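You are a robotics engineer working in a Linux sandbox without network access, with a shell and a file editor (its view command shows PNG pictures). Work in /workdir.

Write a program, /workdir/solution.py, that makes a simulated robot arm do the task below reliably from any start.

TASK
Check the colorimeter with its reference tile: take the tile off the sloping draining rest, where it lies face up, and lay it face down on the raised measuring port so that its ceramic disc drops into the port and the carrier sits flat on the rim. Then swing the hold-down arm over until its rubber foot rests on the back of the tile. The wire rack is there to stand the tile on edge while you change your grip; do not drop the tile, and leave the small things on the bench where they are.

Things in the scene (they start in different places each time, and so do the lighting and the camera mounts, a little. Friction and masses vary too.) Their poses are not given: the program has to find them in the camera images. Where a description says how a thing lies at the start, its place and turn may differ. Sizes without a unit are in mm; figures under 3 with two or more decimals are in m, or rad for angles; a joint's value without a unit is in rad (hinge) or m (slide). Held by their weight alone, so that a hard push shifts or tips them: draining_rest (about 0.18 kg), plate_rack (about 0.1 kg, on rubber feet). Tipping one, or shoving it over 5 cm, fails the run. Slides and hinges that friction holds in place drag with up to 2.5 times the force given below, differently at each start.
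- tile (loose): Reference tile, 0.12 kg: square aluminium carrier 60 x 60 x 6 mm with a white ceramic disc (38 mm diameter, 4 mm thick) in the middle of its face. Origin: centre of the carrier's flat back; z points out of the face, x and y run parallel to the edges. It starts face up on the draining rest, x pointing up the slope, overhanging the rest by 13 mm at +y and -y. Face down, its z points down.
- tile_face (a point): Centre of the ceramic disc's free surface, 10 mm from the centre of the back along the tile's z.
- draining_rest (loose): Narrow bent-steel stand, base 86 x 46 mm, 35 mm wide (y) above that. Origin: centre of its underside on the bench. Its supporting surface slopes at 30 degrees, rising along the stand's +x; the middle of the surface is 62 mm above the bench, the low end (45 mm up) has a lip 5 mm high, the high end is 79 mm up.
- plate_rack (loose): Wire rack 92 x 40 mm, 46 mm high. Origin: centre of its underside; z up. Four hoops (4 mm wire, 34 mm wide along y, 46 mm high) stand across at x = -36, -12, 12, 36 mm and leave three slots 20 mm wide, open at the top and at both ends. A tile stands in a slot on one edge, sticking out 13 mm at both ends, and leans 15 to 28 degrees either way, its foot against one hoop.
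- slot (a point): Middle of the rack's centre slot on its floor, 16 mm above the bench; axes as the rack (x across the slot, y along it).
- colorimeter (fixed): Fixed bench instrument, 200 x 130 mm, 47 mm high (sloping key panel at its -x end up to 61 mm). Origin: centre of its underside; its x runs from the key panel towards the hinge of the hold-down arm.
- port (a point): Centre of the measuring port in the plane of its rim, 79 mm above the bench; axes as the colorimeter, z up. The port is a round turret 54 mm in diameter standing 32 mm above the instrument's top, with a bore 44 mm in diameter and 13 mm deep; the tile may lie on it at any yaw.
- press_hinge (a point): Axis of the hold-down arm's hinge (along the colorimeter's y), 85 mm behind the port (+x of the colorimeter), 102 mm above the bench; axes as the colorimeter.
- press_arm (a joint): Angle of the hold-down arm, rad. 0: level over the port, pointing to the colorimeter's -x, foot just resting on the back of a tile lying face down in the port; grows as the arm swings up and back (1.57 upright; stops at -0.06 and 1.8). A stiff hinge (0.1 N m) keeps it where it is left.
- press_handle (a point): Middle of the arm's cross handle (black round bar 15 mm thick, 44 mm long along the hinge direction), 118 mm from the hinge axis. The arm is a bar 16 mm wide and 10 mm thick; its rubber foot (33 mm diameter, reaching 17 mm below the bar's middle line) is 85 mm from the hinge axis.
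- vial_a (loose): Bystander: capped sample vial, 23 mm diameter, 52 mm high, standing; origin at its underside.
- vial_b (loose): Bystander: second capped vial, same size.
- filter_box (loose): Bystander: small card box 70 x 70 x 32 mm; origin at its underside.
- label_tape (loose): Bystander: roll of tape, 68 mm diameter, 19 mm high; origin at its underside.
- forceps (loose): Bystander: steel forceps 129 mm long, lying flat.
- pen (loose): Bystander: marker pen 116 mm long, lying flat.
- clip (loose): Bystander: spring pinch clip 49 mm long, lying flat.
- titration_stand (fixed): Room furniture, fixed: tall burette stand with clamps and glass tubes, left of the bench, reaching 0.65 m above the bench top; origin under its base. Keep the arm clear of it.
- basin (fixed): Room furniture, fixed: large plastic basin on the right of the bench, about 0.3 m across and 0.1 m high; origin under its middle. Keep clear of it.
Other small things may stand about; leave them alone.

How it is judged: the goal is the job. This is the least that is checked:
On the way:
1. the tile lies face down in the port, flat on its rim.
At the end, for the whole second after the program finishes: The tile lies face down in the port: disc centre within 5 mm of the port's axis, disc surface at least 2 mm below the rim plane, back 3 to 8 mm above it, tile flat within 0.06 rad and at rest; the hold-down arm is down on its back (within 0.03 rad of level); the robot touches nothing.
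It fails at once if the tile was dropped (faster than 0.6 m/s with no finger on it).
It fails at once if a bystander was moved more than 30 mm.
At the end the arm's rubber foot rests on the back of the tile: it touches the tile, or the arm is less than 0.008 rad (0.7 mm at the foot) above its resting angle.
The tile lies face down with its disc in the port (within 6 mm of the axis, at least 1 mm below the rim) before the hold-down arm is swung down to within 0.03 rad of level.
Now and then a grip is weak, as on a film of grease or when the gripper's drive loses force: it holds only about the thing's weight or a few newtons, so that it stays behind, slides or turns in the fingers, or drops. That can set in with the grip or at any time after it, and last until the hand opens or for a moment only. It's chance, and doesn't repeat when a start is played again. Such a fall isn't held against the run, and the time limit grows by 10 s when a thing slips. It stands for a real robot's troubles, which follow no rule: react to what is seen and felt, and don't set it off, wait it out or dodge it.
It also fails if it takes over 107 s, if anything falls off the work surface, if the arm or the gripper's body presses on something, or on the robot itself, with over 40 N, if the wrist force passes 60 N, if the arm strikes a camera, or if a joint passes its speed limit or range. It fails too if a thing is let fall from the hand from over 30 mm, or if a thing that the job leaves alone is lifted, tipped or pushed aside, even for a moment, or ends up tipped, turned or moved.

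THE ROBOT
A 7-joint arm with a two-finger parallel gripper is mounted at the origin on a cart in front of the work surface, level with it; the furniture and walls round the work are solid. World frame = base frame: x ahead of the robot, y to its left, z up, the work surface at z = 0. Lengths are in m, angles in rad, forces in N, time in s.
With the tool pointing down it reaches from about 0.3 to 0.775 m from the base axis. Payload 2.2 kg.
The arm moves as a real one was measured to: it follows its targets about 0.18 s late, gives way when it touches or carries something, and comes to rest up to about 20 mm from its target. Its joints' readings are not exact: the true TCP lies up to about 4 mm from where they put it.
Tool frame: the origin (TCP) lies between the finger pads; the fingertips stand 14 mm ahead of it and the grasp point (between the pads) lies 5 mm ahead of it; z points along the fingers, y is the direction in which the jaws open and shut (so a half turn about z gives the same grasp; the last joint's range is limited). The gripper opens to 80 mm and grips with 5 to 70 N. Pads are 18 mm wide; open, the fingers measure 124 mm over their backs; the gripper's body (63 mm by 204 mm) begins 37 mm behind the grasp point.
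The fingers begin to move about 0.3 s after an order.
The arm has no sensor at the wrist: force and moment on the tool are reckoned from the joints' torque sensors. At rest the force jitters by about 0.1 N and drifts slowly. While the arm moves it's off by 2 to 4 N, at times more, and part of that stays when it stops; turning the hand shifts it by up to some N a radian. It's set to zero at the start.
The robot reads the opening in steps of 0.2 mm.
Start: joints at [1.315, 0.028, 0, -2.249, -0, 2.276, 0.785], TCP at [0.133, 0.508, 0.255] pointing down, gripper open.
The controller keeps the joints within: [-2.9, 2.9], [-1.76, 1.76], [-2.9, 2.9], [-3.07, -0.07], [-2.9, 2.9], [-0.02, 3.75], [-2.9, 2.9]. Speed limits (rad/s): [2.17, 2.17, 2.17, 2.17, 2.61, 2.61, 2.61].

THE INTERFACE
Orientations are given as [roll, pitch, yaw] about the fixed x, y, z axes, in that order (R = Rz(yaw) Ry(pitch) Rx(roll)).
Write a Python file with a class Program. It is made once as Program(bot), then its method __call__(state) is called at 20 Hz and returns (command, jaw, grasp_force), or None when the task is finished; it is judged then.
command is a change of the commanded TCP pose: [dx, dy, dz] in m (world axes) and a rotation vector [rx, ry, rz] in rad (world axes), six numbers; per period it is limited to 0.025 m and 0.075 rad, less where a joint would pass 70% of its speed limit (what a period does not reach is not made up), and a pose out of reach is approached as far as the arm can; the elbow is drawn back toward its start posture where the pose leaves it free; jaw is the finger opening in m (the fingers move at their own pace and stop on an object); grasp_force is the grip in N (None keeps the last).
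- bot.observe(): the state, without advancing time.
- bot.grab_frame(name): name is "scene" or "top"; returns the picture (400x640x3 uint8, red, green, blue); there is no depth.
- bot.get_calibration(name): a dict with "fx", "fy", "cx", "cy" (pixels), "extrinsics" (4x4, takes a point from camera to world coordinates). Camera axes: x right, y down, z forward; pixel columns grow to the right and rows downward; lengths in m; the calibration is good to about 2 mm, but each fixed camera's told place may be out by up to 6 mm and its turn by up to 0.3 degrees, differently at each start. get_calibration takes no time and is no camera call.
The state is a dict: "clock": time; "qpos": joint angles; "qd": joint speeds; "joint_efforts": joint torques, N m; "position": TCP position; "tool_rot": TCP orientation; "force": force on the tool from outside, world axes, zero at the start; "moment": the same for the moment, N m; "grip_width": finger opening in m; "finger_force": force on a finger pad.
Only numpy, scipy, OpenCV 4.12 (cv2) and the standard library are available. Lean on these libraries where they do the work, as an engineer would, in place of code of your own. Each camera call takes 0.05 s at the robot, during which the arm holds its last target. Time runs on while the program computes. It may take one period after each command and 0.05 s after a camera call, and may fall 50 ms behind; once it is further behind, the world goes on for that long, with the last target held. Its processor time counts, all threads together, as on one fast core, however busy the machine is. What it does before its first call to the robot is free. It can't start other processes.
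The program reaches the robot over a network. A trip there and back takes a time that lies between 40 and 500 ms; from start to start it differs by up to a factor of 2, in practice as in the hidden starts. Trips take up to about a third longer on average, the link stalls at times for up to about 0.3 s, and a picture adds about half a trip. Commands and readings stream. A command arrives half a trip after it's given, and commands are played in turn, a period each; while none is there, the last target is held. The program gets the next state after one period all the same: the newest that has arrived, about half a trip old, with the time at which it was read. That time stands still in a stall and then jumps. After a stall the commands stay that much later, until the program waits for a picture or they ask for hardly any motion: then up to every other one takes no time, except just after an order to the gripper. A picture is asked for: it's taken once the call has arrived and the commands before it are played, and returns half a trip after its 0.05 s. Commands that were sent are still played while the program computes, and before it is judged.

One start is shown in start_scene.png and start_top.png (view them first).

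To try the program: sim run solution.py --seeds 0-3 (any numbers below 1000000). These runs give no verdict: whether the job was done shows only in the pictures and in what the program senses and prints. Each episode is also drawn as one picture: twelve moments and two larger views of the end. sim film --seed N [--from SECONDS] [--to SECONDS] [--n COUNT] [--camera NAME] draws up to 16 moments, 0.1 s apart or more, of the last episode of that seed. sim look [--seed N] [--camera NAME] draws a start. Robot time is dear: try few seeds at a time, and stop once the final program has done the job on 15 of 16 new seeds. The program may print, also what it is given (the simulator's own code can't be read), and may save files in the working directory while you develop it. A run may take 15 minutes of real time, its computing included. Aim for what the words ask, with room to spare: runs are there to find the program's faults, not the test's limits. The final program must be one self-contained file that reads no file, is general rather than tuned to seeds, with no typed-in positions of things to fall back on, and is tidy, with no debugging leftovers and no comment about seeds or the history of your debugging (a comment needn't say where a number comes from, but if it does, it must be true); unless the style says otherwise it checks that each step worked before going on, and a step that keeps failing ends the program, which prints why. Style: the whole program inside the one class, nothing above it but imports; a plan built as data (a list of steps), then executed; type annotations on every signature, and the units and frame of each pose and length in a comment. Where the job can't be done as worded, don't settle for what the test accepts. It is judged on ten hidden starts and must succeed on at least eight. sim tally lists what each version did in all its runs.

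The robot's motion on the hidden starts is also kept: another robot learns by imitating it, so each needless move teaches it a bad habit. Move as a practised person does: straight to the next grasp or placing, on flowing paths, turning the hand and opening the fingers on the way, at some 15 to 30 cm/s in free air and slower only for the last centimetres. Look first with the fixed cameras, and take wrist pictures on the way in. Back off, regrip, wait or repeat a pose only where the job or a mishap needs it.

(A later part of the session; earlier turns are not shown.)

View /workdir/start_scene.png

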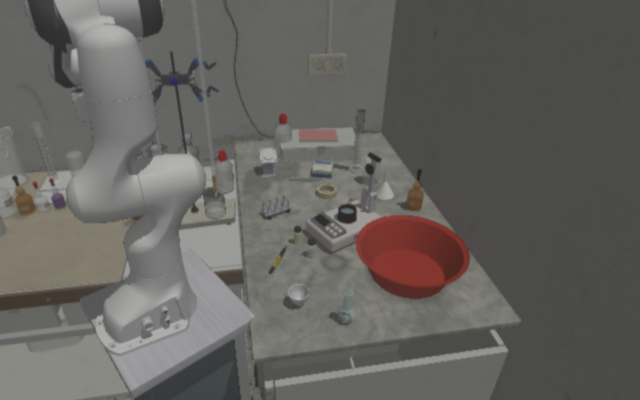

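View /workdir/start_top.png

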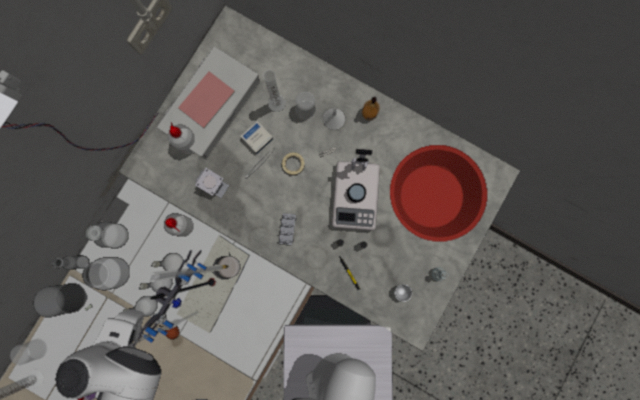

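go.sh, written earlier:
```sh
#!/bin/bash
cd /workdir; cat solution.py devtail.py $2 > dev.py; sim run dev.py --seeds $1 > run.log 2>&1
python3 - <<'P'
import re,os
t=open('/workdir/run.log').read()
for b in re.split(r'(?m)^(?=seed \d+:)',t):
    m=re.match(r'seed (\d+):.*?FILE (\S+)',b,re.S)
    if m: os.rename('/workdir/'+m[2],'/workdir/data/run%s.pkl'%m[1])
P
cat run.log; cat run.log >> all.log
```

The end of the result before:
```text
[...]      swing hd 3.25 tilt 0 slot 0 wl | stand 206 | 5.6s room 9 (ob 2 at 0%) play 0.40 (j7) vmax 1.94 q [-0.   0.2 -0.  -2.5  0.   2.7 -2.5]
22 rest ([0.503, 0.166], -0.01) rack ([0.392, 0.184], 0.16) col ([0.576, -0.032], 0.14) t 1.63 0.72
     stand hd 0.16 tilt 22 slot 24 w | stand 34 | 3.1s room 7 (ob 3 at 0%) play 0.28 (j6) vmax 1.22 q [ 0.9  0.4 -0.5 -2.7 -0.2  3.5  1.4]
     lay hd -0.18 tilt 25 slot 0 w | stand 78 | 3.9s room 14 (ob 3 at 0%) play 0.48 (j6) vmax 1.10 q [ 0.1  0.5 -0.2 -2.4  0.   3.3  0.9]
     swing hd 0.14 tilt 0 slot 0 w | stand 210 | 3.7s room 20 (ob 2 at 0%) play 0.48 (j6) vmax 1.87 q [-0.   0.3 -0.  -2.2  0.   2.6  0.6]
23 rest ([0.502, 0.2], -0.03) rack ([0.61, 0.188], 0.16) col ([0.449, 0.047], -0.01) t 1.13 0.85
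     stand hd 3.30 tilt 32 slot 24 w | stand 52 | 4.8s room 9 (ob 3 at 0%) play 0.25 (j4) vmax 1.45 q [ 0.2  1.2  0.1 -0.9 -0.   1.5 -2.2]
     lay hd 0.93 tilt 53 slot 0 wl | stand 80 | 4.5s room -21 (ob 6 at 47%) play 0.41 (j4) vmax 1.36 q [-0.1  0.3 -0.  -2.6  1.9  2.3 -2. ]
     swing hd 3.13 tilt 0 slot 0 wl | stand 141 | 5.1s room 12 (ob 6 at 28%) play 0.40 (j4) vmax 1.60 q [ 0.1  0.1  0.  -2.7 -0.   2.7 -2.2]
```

```bash
cd /workdir; export OMP_NUM_THREADS=1 OPENBLAS_NUM_THREADS=1; python3 - <<'E'
from ed import *
edit('[0.088, 0.072, 0], -0.2','[0.089, 0.0726, 0.0013], -0.2','[0.041, 0.041, 0.072]','[0.043, 0.0395, 0.0687]',
'half = self.state["grip_width"] / 2','half = self.state["grip_width"] / 2 + 0.0005',
'links[7] @ self._upright([0, side * half, 0], (1','links[7] @ self._upright([0, side * half, -0.0008], (1',
'''            for share in (0.45, 0.8):
                pose = start + share * (end - start)
                pose[:2] += 0.055 * self._unit(pose[:2] - hinge)
''','''            for share in (0.25, 0.5, 0.75):
                pose = start + share * (end - start)
                pose[:2] = hinge + max(np.linalg.norm(pose[:2] - hinge), 0.18) * self._unit(pose[:2] - hinge)
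''')
import solution,numpy as np
print(solution.Program._upright([0,0,0],0,roll=-np.pi/2)[:3,:3]@[0,.8,.5])
E
python3 off.py 'range(24)' | grep -v 'take\|stand hd' | cut -c1-150 | awk '/rest/{printf "%s ",$1;next}{print}' | cut -c1-120
```

```text
[ 0.   0.5 -0.8]
0      lay hd 0.97 tilt 53 slot 0 wl | stand 58 | 4.5s room 20 (ob 5 at 91%) play 0.38 (j6) vmax 1.21 q [-0.2  0.5  0.1 
     swing hd 3.17 tilt 0 slot 0 wl | stand 187 | 5.0s room 22 (ob 6 at 29%) play 0.60 (j7) vmax 1.44 q [ 0.   0.4  0.1 
1      lay hd -0.69 tilt 25 slot 0 w | stand 36 | 3.9s room 21 (ob 2 at 87%) play 0.60 (j6) vmax 1.89 q [ 0.5  0.5 -0.6 
     swing hd -0.07 tilt 0 slot 0 w | stand 177 | 3.7s room 24 (ob 2 at 0%) play 0.60 (j6) vmax 2.49 q [-0.   0.3 -0.1 -
2      lay hd 1.33 tilt 53 slot 0 wl | stand 65 | 3.8s room 20 (ob 5 at 90%) play 0.68 (j4) vmax 1.61 q [-0.3  0.5  0.2 
     swing hd 3.22 tilt 0 slot 0 wl | stand 174 | 4.9s room 22 (ob 5 at 0%) play 0.57 (j7) vmax 1.19 q [-0.   0.3  0.1 -
3      lay hd -0.43 tilt 40 slot 0 w | stand 128 | 3.8s room 11 (ob 5 at 0%) play 0.19 (j6) vmax 2.09 q [ 0.6  0.7 -0.7 
     swing hd 0.20 tilt 0 slot 0 w | stand 129 | 3.9s room 20 (ob 2 at 0%) play 0.20 (j6) vmax 2.61 q [-0.1  0.4 -0.  -2
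4      lay hd 1.25 tilt 53 slot 0 wl | stand 76 | 3.8s room 20 (ob 5 at 90%) play 0.65 (j4) vmax 1.44 q [-0.4  0.5  0.1 
     swing hd 3.13 tilt 0 slot 0 wl | stand 191 | 4.9s room 22 (ob 5 at 0%) play 0.58 (j7) vmax 1.20 q [-0.1  0.2  0.1 -
5      lay hd 1.10 tilt 53 slot 0 wl | stand 43 | 4.5s room 17 (ob 6 at 45%) play 0.41 (j6) vmax 1.14 q [-0.1  0.3 -0.1 
     swing hd 3.30 tilt 0 slot 0 wl | stand 153 | 5.1s room 22 (ob 5 at 0%) play 0.44 (j4) vmax 1.43 q [ 0.   0.1  0.  -
6      lay hd 1.08 tilt 53 slot 0 wl | stand 59 | 4.0s room 20 (ob 6 at 40%) play 0.58 (j4) vmax 1.71 q [-0.3  0.6  0.3 
     swing hd 3.28 tilt 0 slot 0 wl | stand 172 | 5.0s room 20 (ob 6 at 29%) play 0.55 (j7) vmax 1.35 q [ 0.   0.4  0.1 
7      lay hd 0.06 tilt 35 slot 0 w | stand 84 | 3.8s room 7 (ob 3 at 0%) play 0.14 (j6) vmax 1.25 q [-0.1  0.5  0.1 -2.
     swing hd 0.06 tilt 0 slot 0 w | stand 170 | 4.0s room 28 (ob 5 at 0%) play 0.15 (j6) vmax 1.83 q [ 0.   0.3 -0.  -2
8      lay hd 1.26 tilt 53 slot 0 wl | stand 98 | 3.9s room 13 (ob 6 at 52%) play 0.49 (j6) vmax 1.79 q [-0.4  0.5  0.1 
     swing hd 3.15 tilt 0 slot 0 wl | stand 195 | 4.7s room 19 (ob 2 at 0%) play 0.53 (j7) vmax 1.18 q [-0.1  0.2  0.1 -
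9      lay hd 0.45 tilt 53 slot 0 wl | stand 77 | 5.1s room 8 (ob 6 at 49%) play 0.35 (j4) vmax 1.47 q [-0.   0.3 -0.2 -
     swing hd 3.28 tilt 0 slot 0 wl | stand 208 | 5.6s room 13 (ob 2 at 0%) play 0.34 (j7) vmax 1.92 q [-0.1  0.1 -0.  -
10      lay hd -0.44 tilt 40 slot 0 w | stand 10 | 3.8s room 10 (ob 0 at 18%) play 0.22 (j6) vmax 2.18 q [ 0.7  0.7 -0.6
     swing hd 0.19 tilt 0 slot 0 w | stand 127 | 3.9s room 26 (ob 5 at 0%) play 0.22 (j6) vmax 1.98 q [ 0.   0.4 -0.1 -2
11      lay hd -0.17 tilt 40 slot 0 w | stand 168 | 3.8s room 15 (ob 5 at 0%) play 0.13 (j6) vmax 1.26 q [ 0.3  0.6 -0.3
     swing hd 0.14 tilt 0 slot 0 w | stand 181 | 4.0s room 22 (ob 2 at 0%) play 0.14 (j6) vmax 1.71 q [-0.1  0.4  0.  -2
12      lay hd -0.61 tilt 35 slot 0 w | stand 133 | 3.8s room 13 (ob 2 at 89%) play 0.40 (j6) vmax 1.66 q [ 0.7  0.7 -0.
     swing hd 0.02 tilt 0 slot 0 w | stand 134 | 3.9s room 15 (ob 2 at 0%) play 0.41 (j6) vmax 2.51 q [-0.1  0.4 -0.1 -2
13      lay hd 1.26 tilt 46 slot 0 wl | stand 92 | 3.8s room 8 (ob 6 at 52%) play 0.58 (j6) vmax 1.48 q [-0.5  0.6  0.2 
     swing hd 3.15 tilt 0 slot 0 wl | stand 265 | 4.8s room 16 (ob 2 at 3%) play 0.45 (j7) vmax 1.35 q [-0.2  0.4  0.1 -
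14      lay hd -0.27 tilt 30 slot 0 w | stand 153 | 3.9s room 6 (ob 5 at 3%) play 0.40 (j6) vmax 1.17 q [ 0.3  0.5 -0.4 
     swing hd 0.04 tilt 0 slot 0 w | stand 189 | 3.7s room 24 (ob 2 at 0%) play 0.40 (j6) vmax 1.73 q [ 0.   0.4 -0.  -2
15      lay hd 1.12 tilt 53 slot 0 wl | stand 91 | 4.5s room 14 (ob 2 at 98%) play 0.36 (j6) vmax 1.44 q [-0.3  0.4  0. 
     swing hd 3.32 tilt 0 slot 0 wl | stand 192 | 5.1s room 16 (ob 2 at 0%) play 0.37 (j7) vmax 1.32 q [-0.1  0.2  0.  -
16      lay hd -0.11 tilt 30 slot 0 w | stand 67 | 3.9s room 23 (ob 2 at 98%) play 0.33 (j6) vmax 1.15 q [ 0.1  0.5 -0.1
     swing hd 0.21 tilt 0 slot 0 w | stand 199 | 3.8s room 24 (ob 2 at 0%) play 0.33 (j6) vmax 1.84 q [-0.   0.3 -0.  -2
17      lay hd -0.44 tilt 30 slot 0 w | stand 111 | 3.9s room 18 (ob 4 at 0%) play 0.41 (j6) vmax 1.41 q [ 0.5  0.6 -0.6
     swing hd -0.13 tilt 0 slot 0 w | stand 165 | 3.8s room 27 (ob 2 at 0%) play 0.42 (j6) vmax 1.70 q [ 0.   0.3 -0.1 -
18      lay hd -0.76 tilt 53 slot 0 w | stand 24 | 3.8s room 13 (ob 3 at 0%) play 0.34 (j6) vmax 2.14 q [ 1.2  1.1 -1.  
     swing hd -0.13 tilt 0 slot 0 w | stand 24 | 4.2s room 22 (ob 5 at 0%) play 0.34 (j6) vmax 1.72 q [ 0.1  0.4 -0.1 -2
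19      lay hd 1.02 tilt 46 slot 0 wl | stand 116 | 4.3s room 12 (ob 2 at 98%) play 0.28 (j6) vmax 1.06 q [-0.3  0.5  0.
     swing hd 3.22 tilt 0 slot 0 wl | stand 242 | 5.1s room 12 (ob 2 at 2%) play 0.40 (j7) vmax 1.22 q [-0.1  0.3  0.  -
20      lay hd 1.41 tilt 53 slot 0 wl | stand 78 | 4.2s room 5 (ob 2 at 98%) play 0.34 (j6) vmax 1.07 q [-0.4  0.6  0.1 
     swing hd 3.29 tilt 0 slot 0 wl | stand 240 | 4.9s room 7 (ob 2 at 0%) play 0.31 (j7) vmax 1.11 q [-0.2  0.3  0.1 -2
21      lay hd 0.42 tilt 53 slot 0 wl | stand 53 | 4.8s room 9 (ob 2 at 98%) play 0.46 (j4) vmax 1.66 q [ 0.   0.3 -0.1 
     swing hd 3.25 tilt 0 slot 0 wl | stand 206 | 5.6s room 9 (ob 2 at 0%) play 0.40 (j7) vmax 1.95 q [-0.   0.2 -0.  -2
22      lay hd -0.18 tilt 25 slot 0 w | stand 78 | 3.9s room 14 (ob 3 at 0%) play 0.48 (j6) vmax 1.10 q [ 0.1  0.5 -0.2 
     swing hd 0.14 tilt 0 slot 0 w | stand 210 | 3.7s room 20 (ob 2 at 0%) play 0.48 (j6) vmax 1.87 q [-0.   0.3 -0.  -2
23      lay hd 1.25 tilt 46 slot 0 wl | stand 31 | 4.1s room 16 (ob 6 at 42%) play 0.30 (j4) vmax 3.72 q [-0.3  0.3  0.2
     swing hd 3.13 tilt 0 slot 0 wl | stand 141 | 4.8s room 23 (ob 6 at 0%) play 0.40 (j4) vmax 1.29 q [ 0.   0.1  0.1 -
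```

```bash
cd /workdir; export OMP_NUM_THREADS=1 OPENBLAS_NUM_THREADS=1; cat > sw.py <<'E'
from off import *
def job(s):
    d=load(s);P=solution.Program(Bot(d));P._survey();plan=P._plan();st=P.stage;q=P.joints;Q=[]
    for step in plan:
        a,b,af=P._ways(step,st)
        for T in P._frame(P._timed(st.hand,a+b)): q=P._follow(q,T);Q.append(q)
        st=af
    m,r=P._placed_balls(P._frames(np.array(Q)[::2]));r=np.tile(r,len(m));m=m.reshape(-1,3)
    im=cv2.resize(np.clip(d['top'][0]*1.3,0,255).astype(np.uint8),None,fx=2,fy=2,interpolation=cv2.INTER_CUBIC);cam=P.cameras['top']
    for h,c in((.06,(255,0,0)),(.12,(255,255,0)),(.22,(0,255,0))):
        k=np.zeros(im.shape[:2],np.uint8);rr=np.sqrt(np.clip(r**2-np.clip(m[:,2]-h,0,9)**2,0,9))
        for p,x in zip(m[rr>0],rr[rr>0]):
            p=p*[1,1,0];cv2.circle(k,tuple(np.int32(2*proj(cam,p))),int(2*x*cam['fx']/P._depth(cam,p)),255,-1)
        cv2.drawContours(im,cv2.findContours(k,cv2.RETR_EXTERNAL,cv2.CHAIN_APPROX_NONE)[0],-1,c,1)
    im=im[120:620,280:900].copy();cv2.putText(im,str(s),(5,25),0,1,(255,255,255),2);return im
if __name__=='__main__':
    I=Pool(4).map(job,eval(sys.argv[1]));cv2.imwrite('z.png',np.vstack([np.hstack(I[i:i+3]) for i in range(0,len(I),3)])[...,::-1])
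E
python3 sw.py '[0,4,6,9,13,21,23,8,19]'
```

View /workdir/z.png

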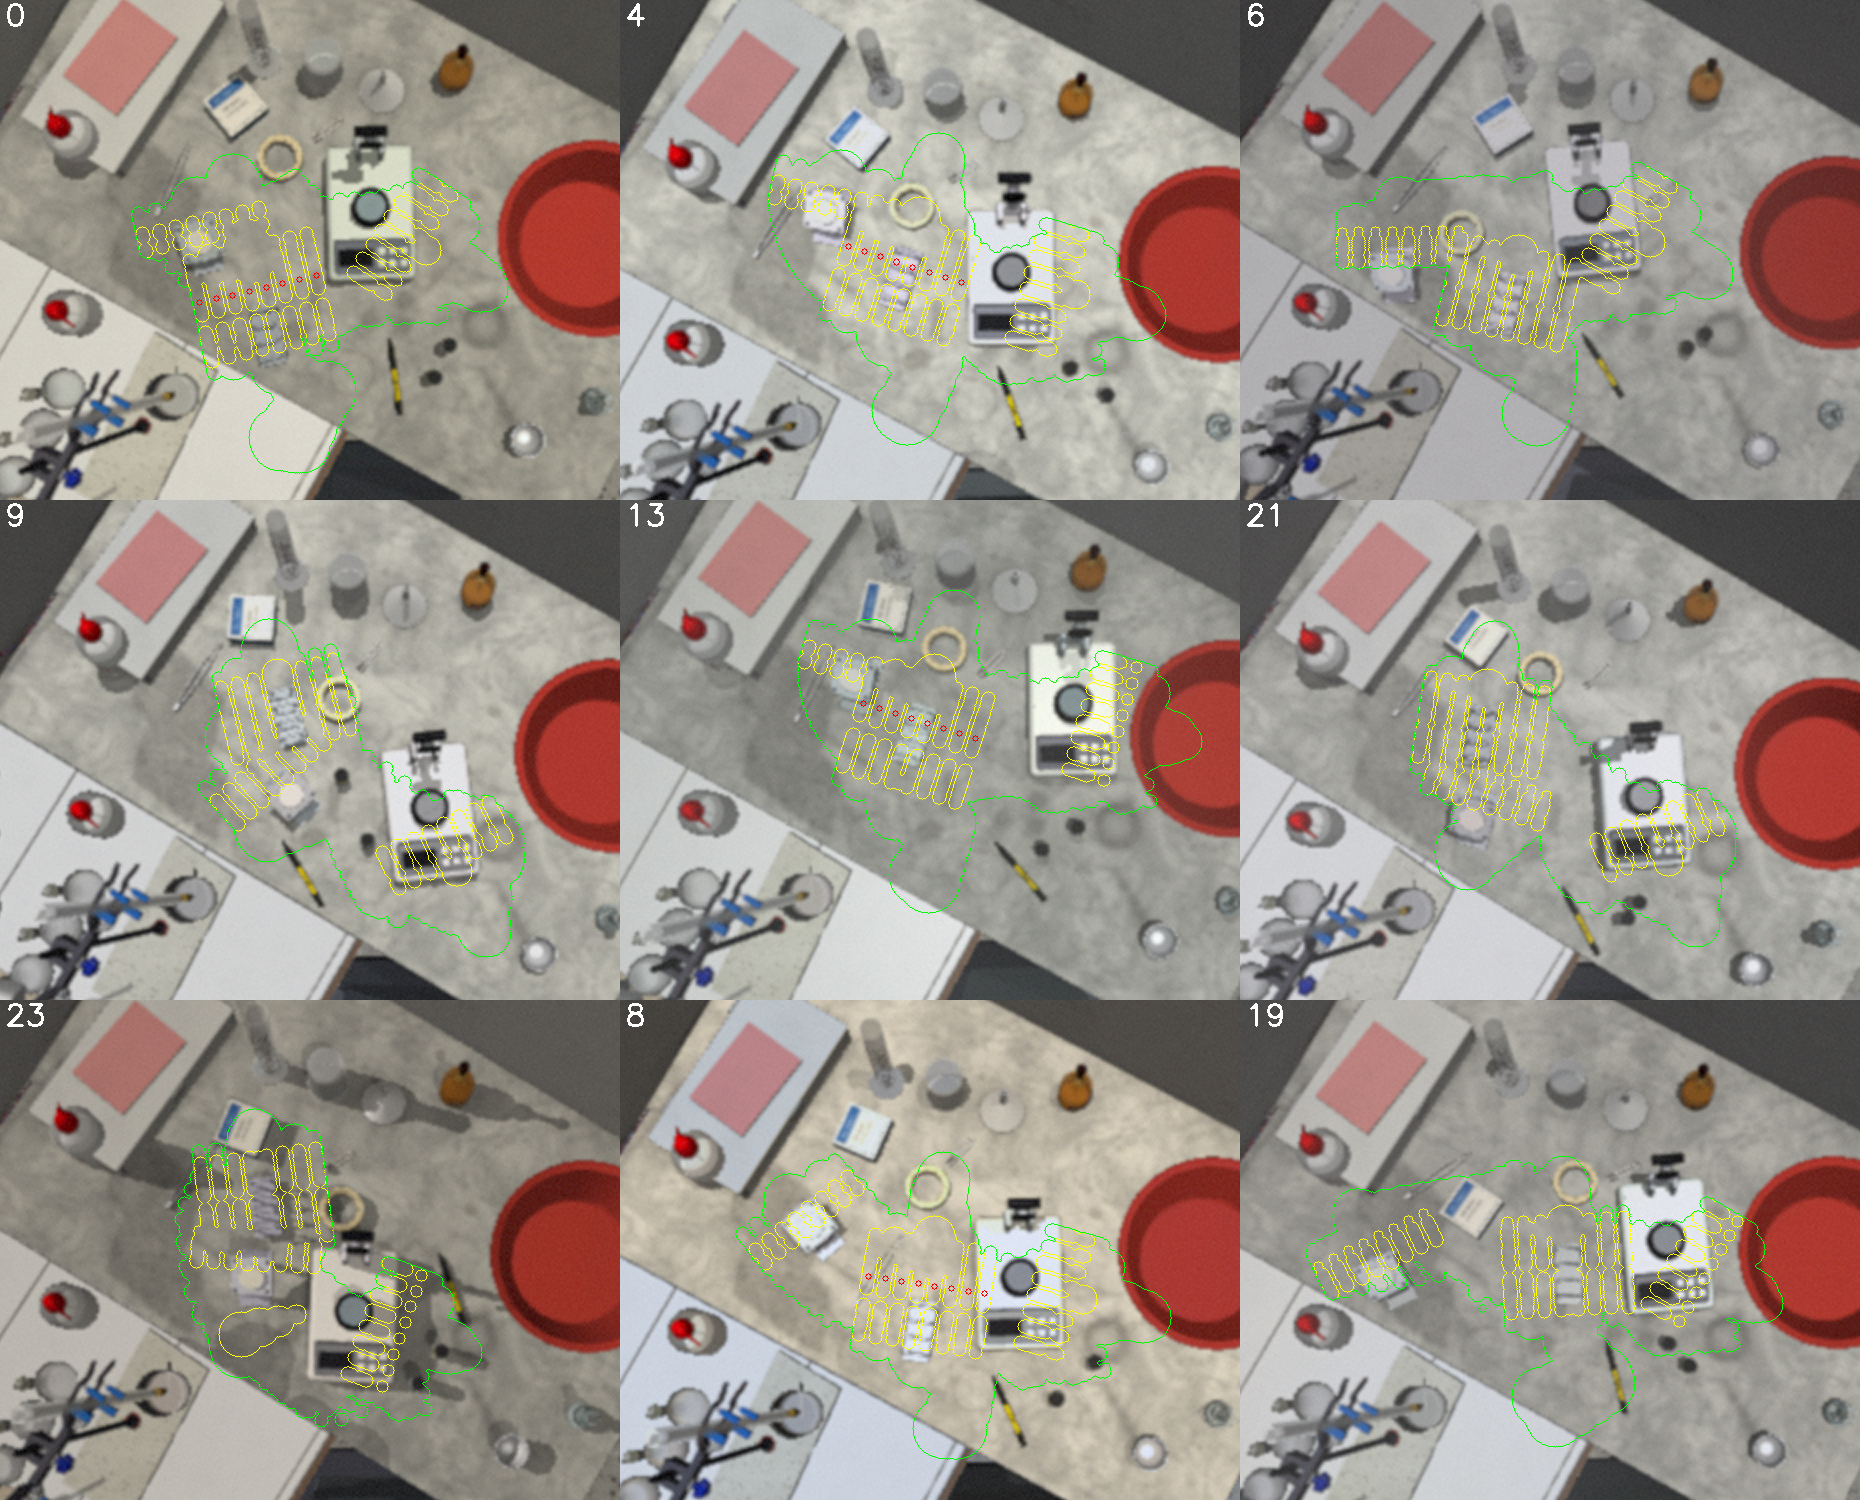

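```bash
cd /workdir; export OMP_NUM_THREADS=1 OPENBLAS_NUM_THREADS=1; mv data/run16.pkl data/run916.pkl; mv data/run19.pkl data/run919.pkl; ./go.sh 16,19,4,9
```

```text
seed 16: ran (38.26 s, 0.97 s of it while the program computed)
  peaks (forces smoothed over 0.04 s; joint_speed as a share of its limit): {'wrist_N': 7.74, 'joint_speed': 0.62}
  printed:
    0.8 == _take (0.2, -0.84, 0.0, '')
    6.9 look bias [-3.4  2.1  1.4] hold None track [-3.5 -0.4 -1.2 -0.1  0.1] cpu 0.07
    8.6 rest err [3.8 1.  0.3 0.1 0.2] F [-4.3  2.1  2.3]
    9.6 jaw 59.5 39.9 err [ 3.5  0.9 -0.   0.1  0.2]
    9.6 == _stand (0.58, 0.0, 0.02, '')
    13.1 look bias [-2.  -4.  -0.5] hold [  -3.8    7.9 -101.4] track [ 0.6 -1.2 -0.3 -0.3 -0.2] cpu 0.18
    15.2 rest err [3.4 3.  2.1 0.4 0.4] F [-3.  -0.2 -0.4]
    16.0 jaw 73.5 0.0 err [3.6 3.1 2.1 0.4 0.5]
    16.0 == _take (0.58, -0.75, 0.0, '')
    19.5 look bias [-2.  -3.2 -0.6] hold None track [ 1.7  2.4 -0.3  0.5  0.2] cpu 0.11
    21.1 rest err [ 1.5  0.4 -0.2 -0.1 -0.1] F [-3.  -0.6  5.3]
    21.9 jaw 59.9 39.6 err [ 2.1  0.3  0.4 -0.   0. ]
    21.9 == _lay (-0.11, 0.0, 0.0, '')
    25.8 look bias [-3.2 -4.3 -0.8] hold [  1.3   2.2 -29.8] track [-0.1 -1.  -0.8  0.3 -0.5] cpu 0.21
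    27.8 rest err [ 1.7  0.8  4.1 -0.2  0.3] F [-2.6  1.9 -0.9]
    28.6 jaw 76.0 0.0 err [ 1.6  1.1  4.3 -0.2  0.4]
    30.6 look bias [-3.  -3.9 -1.2] hold None track [ 0.8  1.5  4.9 -0.   0.5] cpu 0.14
    30.6 == _swing (0.21, 0.0, 0.0, '')
    34.7 rest err [ 3.1  0.4  4.7 -0.6  0.4] F [-6.2  2.3  9.1]
    Done: the tile is in the port and the hold-down arm is on it.
    FILE data/r_1799219521619279977.pkl trip 0.29 lever -0.014
seed 19: ran (41.74 s, 1.03 s of it while the program computed)
  peaks (forces smoothed over 0.04 s; joint_speed as a share of its limit): {'wrist_N': 9.46, 'joint_speed': 0.64}
  printed:
    0.7 == _take (0.46, -0.58, 0.0, 'stand')
    7.3 look bias [-6.3  6.1  0.9] hold None track [ 0.6 -3.5 -2.4 -0.4 -0.1] cpu 0.12
    9.1 rest err [0.1 3.7 0.7 0.3 0.3] F [ 1.7  2.6 -3.1]
    9.9 jaw 59.5 35.9 err [0.  3.6 1.1 0.4 0.4]
    9.9 == _stand (3.18, 0.0, 0.0, 'stand')
    15.0 look bias [-5.2  6.   0.8] hold [  -2.6    5.5 -117. ] track [-1.1  5.3 -3.1  0.4 -0.4] cpu 0.14
    17.0 rest err [-0.8 -0.9  3.5  0.1  0.1] F [-2.8  1.   0.1]
    18.0 jaw 74.2 0.0 err [-0.4 -0.5  3.5  0.1  0.1]
    18.0 == _take (3.18, -0.47, 0.0, '')
    21.6 look bias [-3.2  2.1  1.3] hold None track [-1.4 -1.1  4.9 -0.2  0.3] cpu 0.14
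    23.4 rest err [ 0.6  0.1  0.9 -0.  -0. ] F [-1.4  0.8 -1.5]
    24.2 jaw 59.5 39.8 err [ 0.5  0.3 -0.2 -0.   0.1]
    24.2 == _lay (1.02, 0.0, 0.0, 'lever')
    28.5 look bias [-3.1  4.1  0.3] hold [  3.6   3.1 -45.8] track [-1.1  0.1 -3.5  0.2 -0.1] cpu 0.17
    30.8 rest err [ 0.7  0.9  3.  -0.1 -0. ] F [ 1.6 -0.4 -2.9]
    31.5 jaw 75.4 0.0 err [ 1.4  0.3  4.  -0.   0.2]
    33.3 look bias [-3.2  3.3  0.8] hold None track [ 2.3 -1.4  5.  -0.2 -0. ] cpu 0.14
    33.3 == _swing (3.22, 0.0, 0.0, 'lever')
    38.5 rest err [ 2.9  3.2  6.8 -0.  -0.1] F [-3.   0.5  7.6]
    Done: the tile is in the port and the hold-down arm is on it.
    FILE data/r_1799219535564451906.pkl trip 0.23 lever 0.011
seed 4: ran (38.64 s, 0.9 s of it while the program computed)
  peaks (forces smoothed over 0.04 s; joint_speed as a share of its limit): {'wrist_N': 7.83, 'joint_speed': 0.62}
  printed:
    0.5 == _take (-0.23, -0.35, 0.0, '')
    6.5 look bias [-8.3  0.1  0.8] hold None track [-3.8 -1.3 -4.7  0.   0. ] cpu 0.11
    7.9 rest err [3.7 1.9 3.8 0.1 0.2] F [ 5.7  6.7 -0.4]
    8.6 jaw 59.5 37.0 err [4.1 1.3 3.8 0.1 0.2]
    8.6 == _stand (2.81, 0.0, -0.02, '')
    13.5 look bias [-7.4  1.3  2.5] hold [  -4.     7.8 -130.6] track [ 3.4  3.6 -0.4 -0.  -0.3] cpu 0.13
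    15.4 rest err [-0.5 -1.1  2.6  0.1  0. ] F [ 7.5 -2.4 -2.5]
    16.1 jaw 75.1 0.0 err [-0.4 -0.6  2.3  0.1  0.1]
    16.1 == _take (2.81, -0.35, 0.0, '')
    19.6 look bias [-4.3 -0.8  2.1] hold None track [-2.1 -1.1  4.2  0.1  0.6] cpu 0.08
    21.6 rest err [ 1.9  1.   2.7 -0.3 -0.4] F [3.3 0.4 1.9]
    22.3 jaw 59.5 40.0 err [ 1.9  1.1  2.6 -0.3 -0.4]
    22.3 == _lay (1.25, 0.0, 0.0, 'lever')
    25.9 look bias [-5.2  1.5  0. ] hold [  4.4   4.6 -52.3] track [ 0.2 -0.7 -2.3 -0.1  0.1] cpu 0.19
    28.1 rest err [-0.   0.9  3.1 -0.1 -0.2] F [ 0.7  0.7 -3.4]
    28.8 jaw 76.7 0.0 err [ 0.5  0.6  3.7 -0.   0. ]
    30.5 look bias [-4.4  1.1 -0. ] hold None track [ 1.6 -1.3  3.6 -0.3 -0.3] cpu 0.10
    30.5 == _swing (3.13, 0.0, 0.0, 'lever')
    35.4 rest err [ 3.6  3.1  5.9  0.3 -0.5] F [ 6.1 -0.   8.2]
    Done: the tile is in the port and the hold-down arm is on it.
    FILE data/r_1799219519236765999.pkl trip 0.16 lever 0.012
seed 9: ran (16.87 s, 1.02 s of it while the program computed)
  peaks (forces smoothed over 0.04 s; joint_speed as a share of its limit): {'wrist_N': 5.2, 'joint_speed': 0.61}
  printed:
    0.6 == _take (0.77, -0.66, 0.0, '')
    6.3 look bias [0.4 6.  0.8] hold None track [-3.2 -0.9 -5.1 -0.4  0.1] cpu 0.12
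    7.8 rest err [3.9 1.3 2.7 0.3 0.2] F [-0.1 -1.1 -1. ]
    8.6 jaw 59.5 40.1 err [4.3 1.6 3.6 0.5 0.4]
    8.6 == _stand (3.4, 0.0, 0.0, 'stand')
    13.2 look bias [1.  5.4 3.5] hold [  -2.6    8.5 -112.5] track [ 3.   2.8 -0.2  0.4  0.1] cpu 0.15
    15.2 rest err [-0.7 -1.3  7.7  0.   0.2] F [-5.   3.   1.1]
    Step 'stand' failed: the tile did not reach the floor of the slot.
    15.2 == _recover
    Stopped: no recovery.
    FILE data/r_1799219451186116725.pkl trip 0.19 lever 1.553
seed 4 drawn, picture: /workdir/pics/film_33_4.png
seed 9 drawn, picture: /workdir/pics/film_33_9.png
seed 16 drawn, picture: /workdir/pics/film_33_16.png
seed 19 drawn, picture: /workdir/pics/film_33_19.png
4 run
```

```bash
cd /workdir; export OMP_NUM_THREADS=1 OPENBLAS_NUM_THREADS=1; cat > t22.py <<'E'
from rv import *
for s in eval(sys.argv[1]):
    D,P=loadrun(s);T=D['ticks'];t=np.array([a[0]['clock'] for a in T]);Q=np.array([a[0]['qpos'] for a in T]);J=np.array([a[2] for a in T]);A=np.array([a[1] for a in T])
    still=np.r_[False,np.abs(np.diff(A,axis=0)).max(1)<1e-7];print('run',s)
    i=0
    while i<len(T):
        if still[i]:
            j=i
            while j+1<len(T) and still[j+1]: j+=1
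            if j-i>10:
                k=min(j,i+9);e=P._offset(P._frames(J[k])[7],P._frames(Q[k])[7]);print('  ',T[i][5],'%.1f'%t[k],(e*[1e3,1e3,1e3,57,57,57]).round(1),'F',T[k][0]['force'].round(1))
            i=j
        i+=1
E
python3 t22.py 11,0,16,19,4,9,919
```

```bash
cd /workdir; export OMP_NUM_THREADS=1 OPENBLAS_NUM_THREADS=1; python3 rv.py 4
```

View /workdir/z1.png

```text
run 11
   _take 7.7 [-0.3  0.6 -0.7 -0.  -0.2  0. ] F [2.  0.1 3.1]
   _stand 13.2 [-2.6  2.9 -1.8  0.1 -0.2 -0.1] F [-4.2  3.7 -2.9]
   _take 19.4 [-0.3  1.3 -0.  -0.3 -0.3 -0.4] F [2.7 2.2 1.8]
   _lay 25.8 [-1.1  1.1  3.2  0.  -0.6  0.1] F [-8.5  2.2  3.5]
run 0
   _take 8.4 [ 2.7 -2.5 -4.6  0.5  0.1 -0.3] F [ 5.  -3.1 -3.4]
   _stand 15.1 [ 2.   0.8  4.4 -0.3 -0.4 -0.2] F [ 0.6 -4.2  7.6]
   _take 20.6 [ 0.3  0.8  0.2 -0.2 -0.7 -0.1] F [ 3.2 -2.3 -3. ]
   _lay 26.7 [ 0.4 -0.9  4.9 -0.3 -0.6  0.2] F [  0.6 -11.8   8. ]
run 16
   _take 8.4 [ 0.8  0.7 -2.8  0.1 -0.2  0. ] F [-3.   1.7  3. ]
   _stand 14.9 [ 1.  -1.7  1.  -0.2 -0.6  0. ] F [-3.4  0.5 -1.1]
   _take 21.0 [ 0.4  1.1 -1.9 -0.5 -0.5  0.1] F [-2.9 -0.6  5.2]
   _lay 27.8 [ 0.4  0.8  1.6 -0.2 -0.4  0.2] F [-2.4  1.9 -1.1]
run 19
   _take 8.8 [ 1.1  1.1 -2.2  0.2 -0.2 -0.1] F [ 1.9  2.2 -2.9]
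   _stand 16.8 [-3.9  0.5 -0.7 -0.5 -0.7  0.1] F [-1.5  1.5 -0.8]
   _take 23.2 [-1.6  0.5  0.2  0.2  0.2 -0.2] F [-1.4  0.9 -1.3]
   _lay 30.5 [-3.  -0.8 -2.1 -0.1  0.4 -0.2] F [ 2.1  1.  -2.3]
run 4
   _take 8.0 [ 0.   0.6 -1.   0.  -0.2  0.1] F [ 5.6  7.  -0.3]
   _stand 15.3 [-1.2  0.4 -2.3 -0.5 -0.1  0. ] F [ 7.9 -2.1 -4. ]
   _take 21.1 [-2.5  1.  -0.1  0.1 -0.  -0. ] F [3.4 0.3 2.8]
   _lay 27.9 [-2.6 -0.1 -0.7 -0.2  0.4 -0.1] F [ 1.5  1.8 -2.6]
run 9
   _take 7.9 [ 0.7  0.5 -2.3  0.1 -0.3 -0.1] F [-0.2 -1.2 -1. ]
   _stand 15.1 [-1.6  0.4  2.3 -0.7 -0.1 -0. ] F [-5.3  3.   1.1]
run 919
   _take 8.8 [ 0.5  1.3 -1.7  0.1 -0.3 -0.1] F [ 1.8  1.7 -3.4]
   _stand 16.9 [-3.8  0.5 -1.4 -0.5 -0.6  0.1] F [-0.9  1.   9.6]
   _take 23.3 [-1.7  0.5  0.1  0.2  0.2 -0.2] F [-1.5  0.8 -1.5]
   _lay 30.1 [-1.5  1.4  2.1  0.4  0.  -0.1] F [1.7 1.3 0.3]
```

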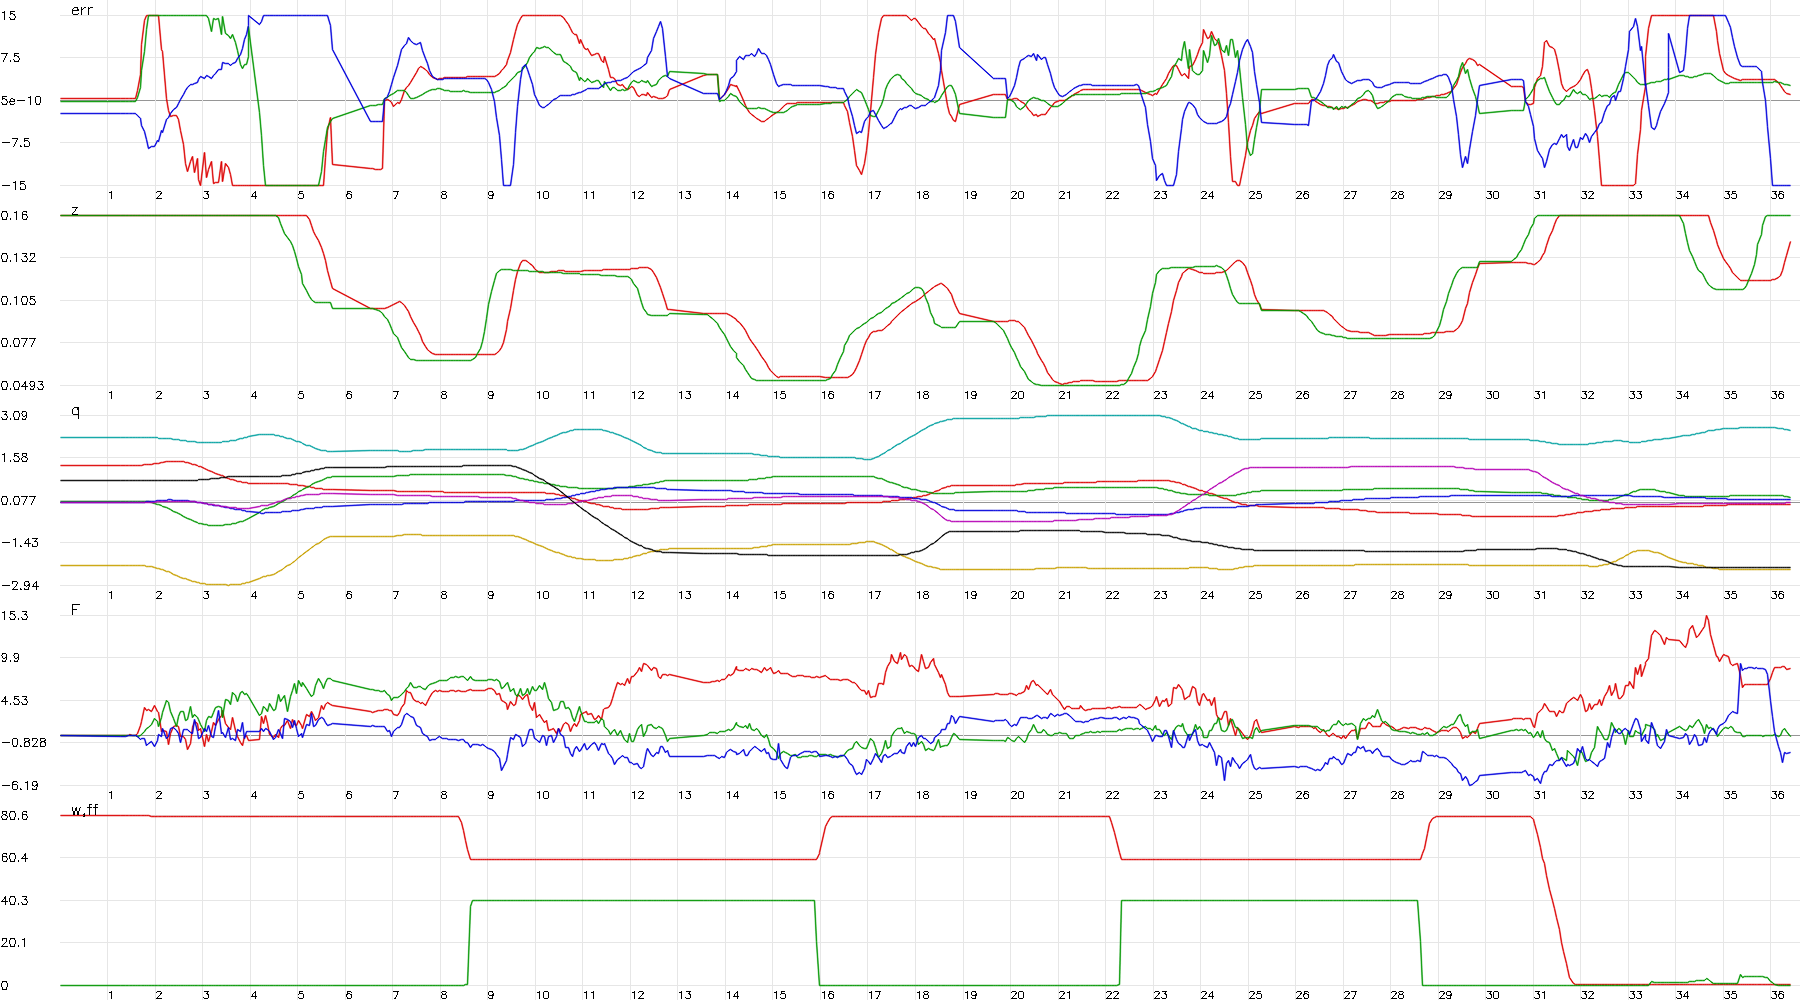

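```bash
cd /workdir; export OMP_NUM_THREADS=1 OPENBLAS_NUM_THREADS=1; cat > t23.py <<'E'
from rv import *
rows=[]
for s in (11,0,16,19,4):
    D,P=loadrun(s);r=[]
    Ls=[L for L in D['looks'] if 'bias2' in L]
    for L in (Ls[0],Ls[2],Ls[4]):
        for v in L['views']: r.append(crop(v[1],proj(v[0],L['stage'][2][:3]),22,7))
    rows.append(np.hstack(r))
    if s==4: print([v[0] for v in L['views']])
cv2.imwrite('z.png',np.clip(np.vstack(rows)*1.2,0,255)[...,::-1])
E
python3 t23.py
```

View /workdir/z.png

```text
[{'fx': 468.72741056421876, 'fy': 468.72741056421876, 'cx': 323.1985189228292, 'cy': 199.278002089116, 'extrinsics': array([[-0.03, -1.  ,  0.09,  0.39],
       [-1.  ,  0.03, -0.01,  0.05],
       [ 0.01, -0.09, -1.  ,  1.41],
       [ 0.  ,  0.  ,  0.  ,  1.  ]])}, {'fx': 445.061916931885, 'fy': 445.061916931885, 'cx': 312.5041629617512, 'cy': 194.70969961920323, 'extrinsics': array([[ 0.74, -0.36,  0.57, -0.23],
       [-0.67, -0.4 ,  0.62, -0.76],
       [ 0.  , -0.84, -0.54,  0.79],
       [ 0.  ,  0.  ,  0.  ,  1.  ]])}]
[ WARN:0@2.165] global loadsave.cpp:1063 imwrite_ Unsupported depth image for selected encoder is fallbacked to CV_8U.
```

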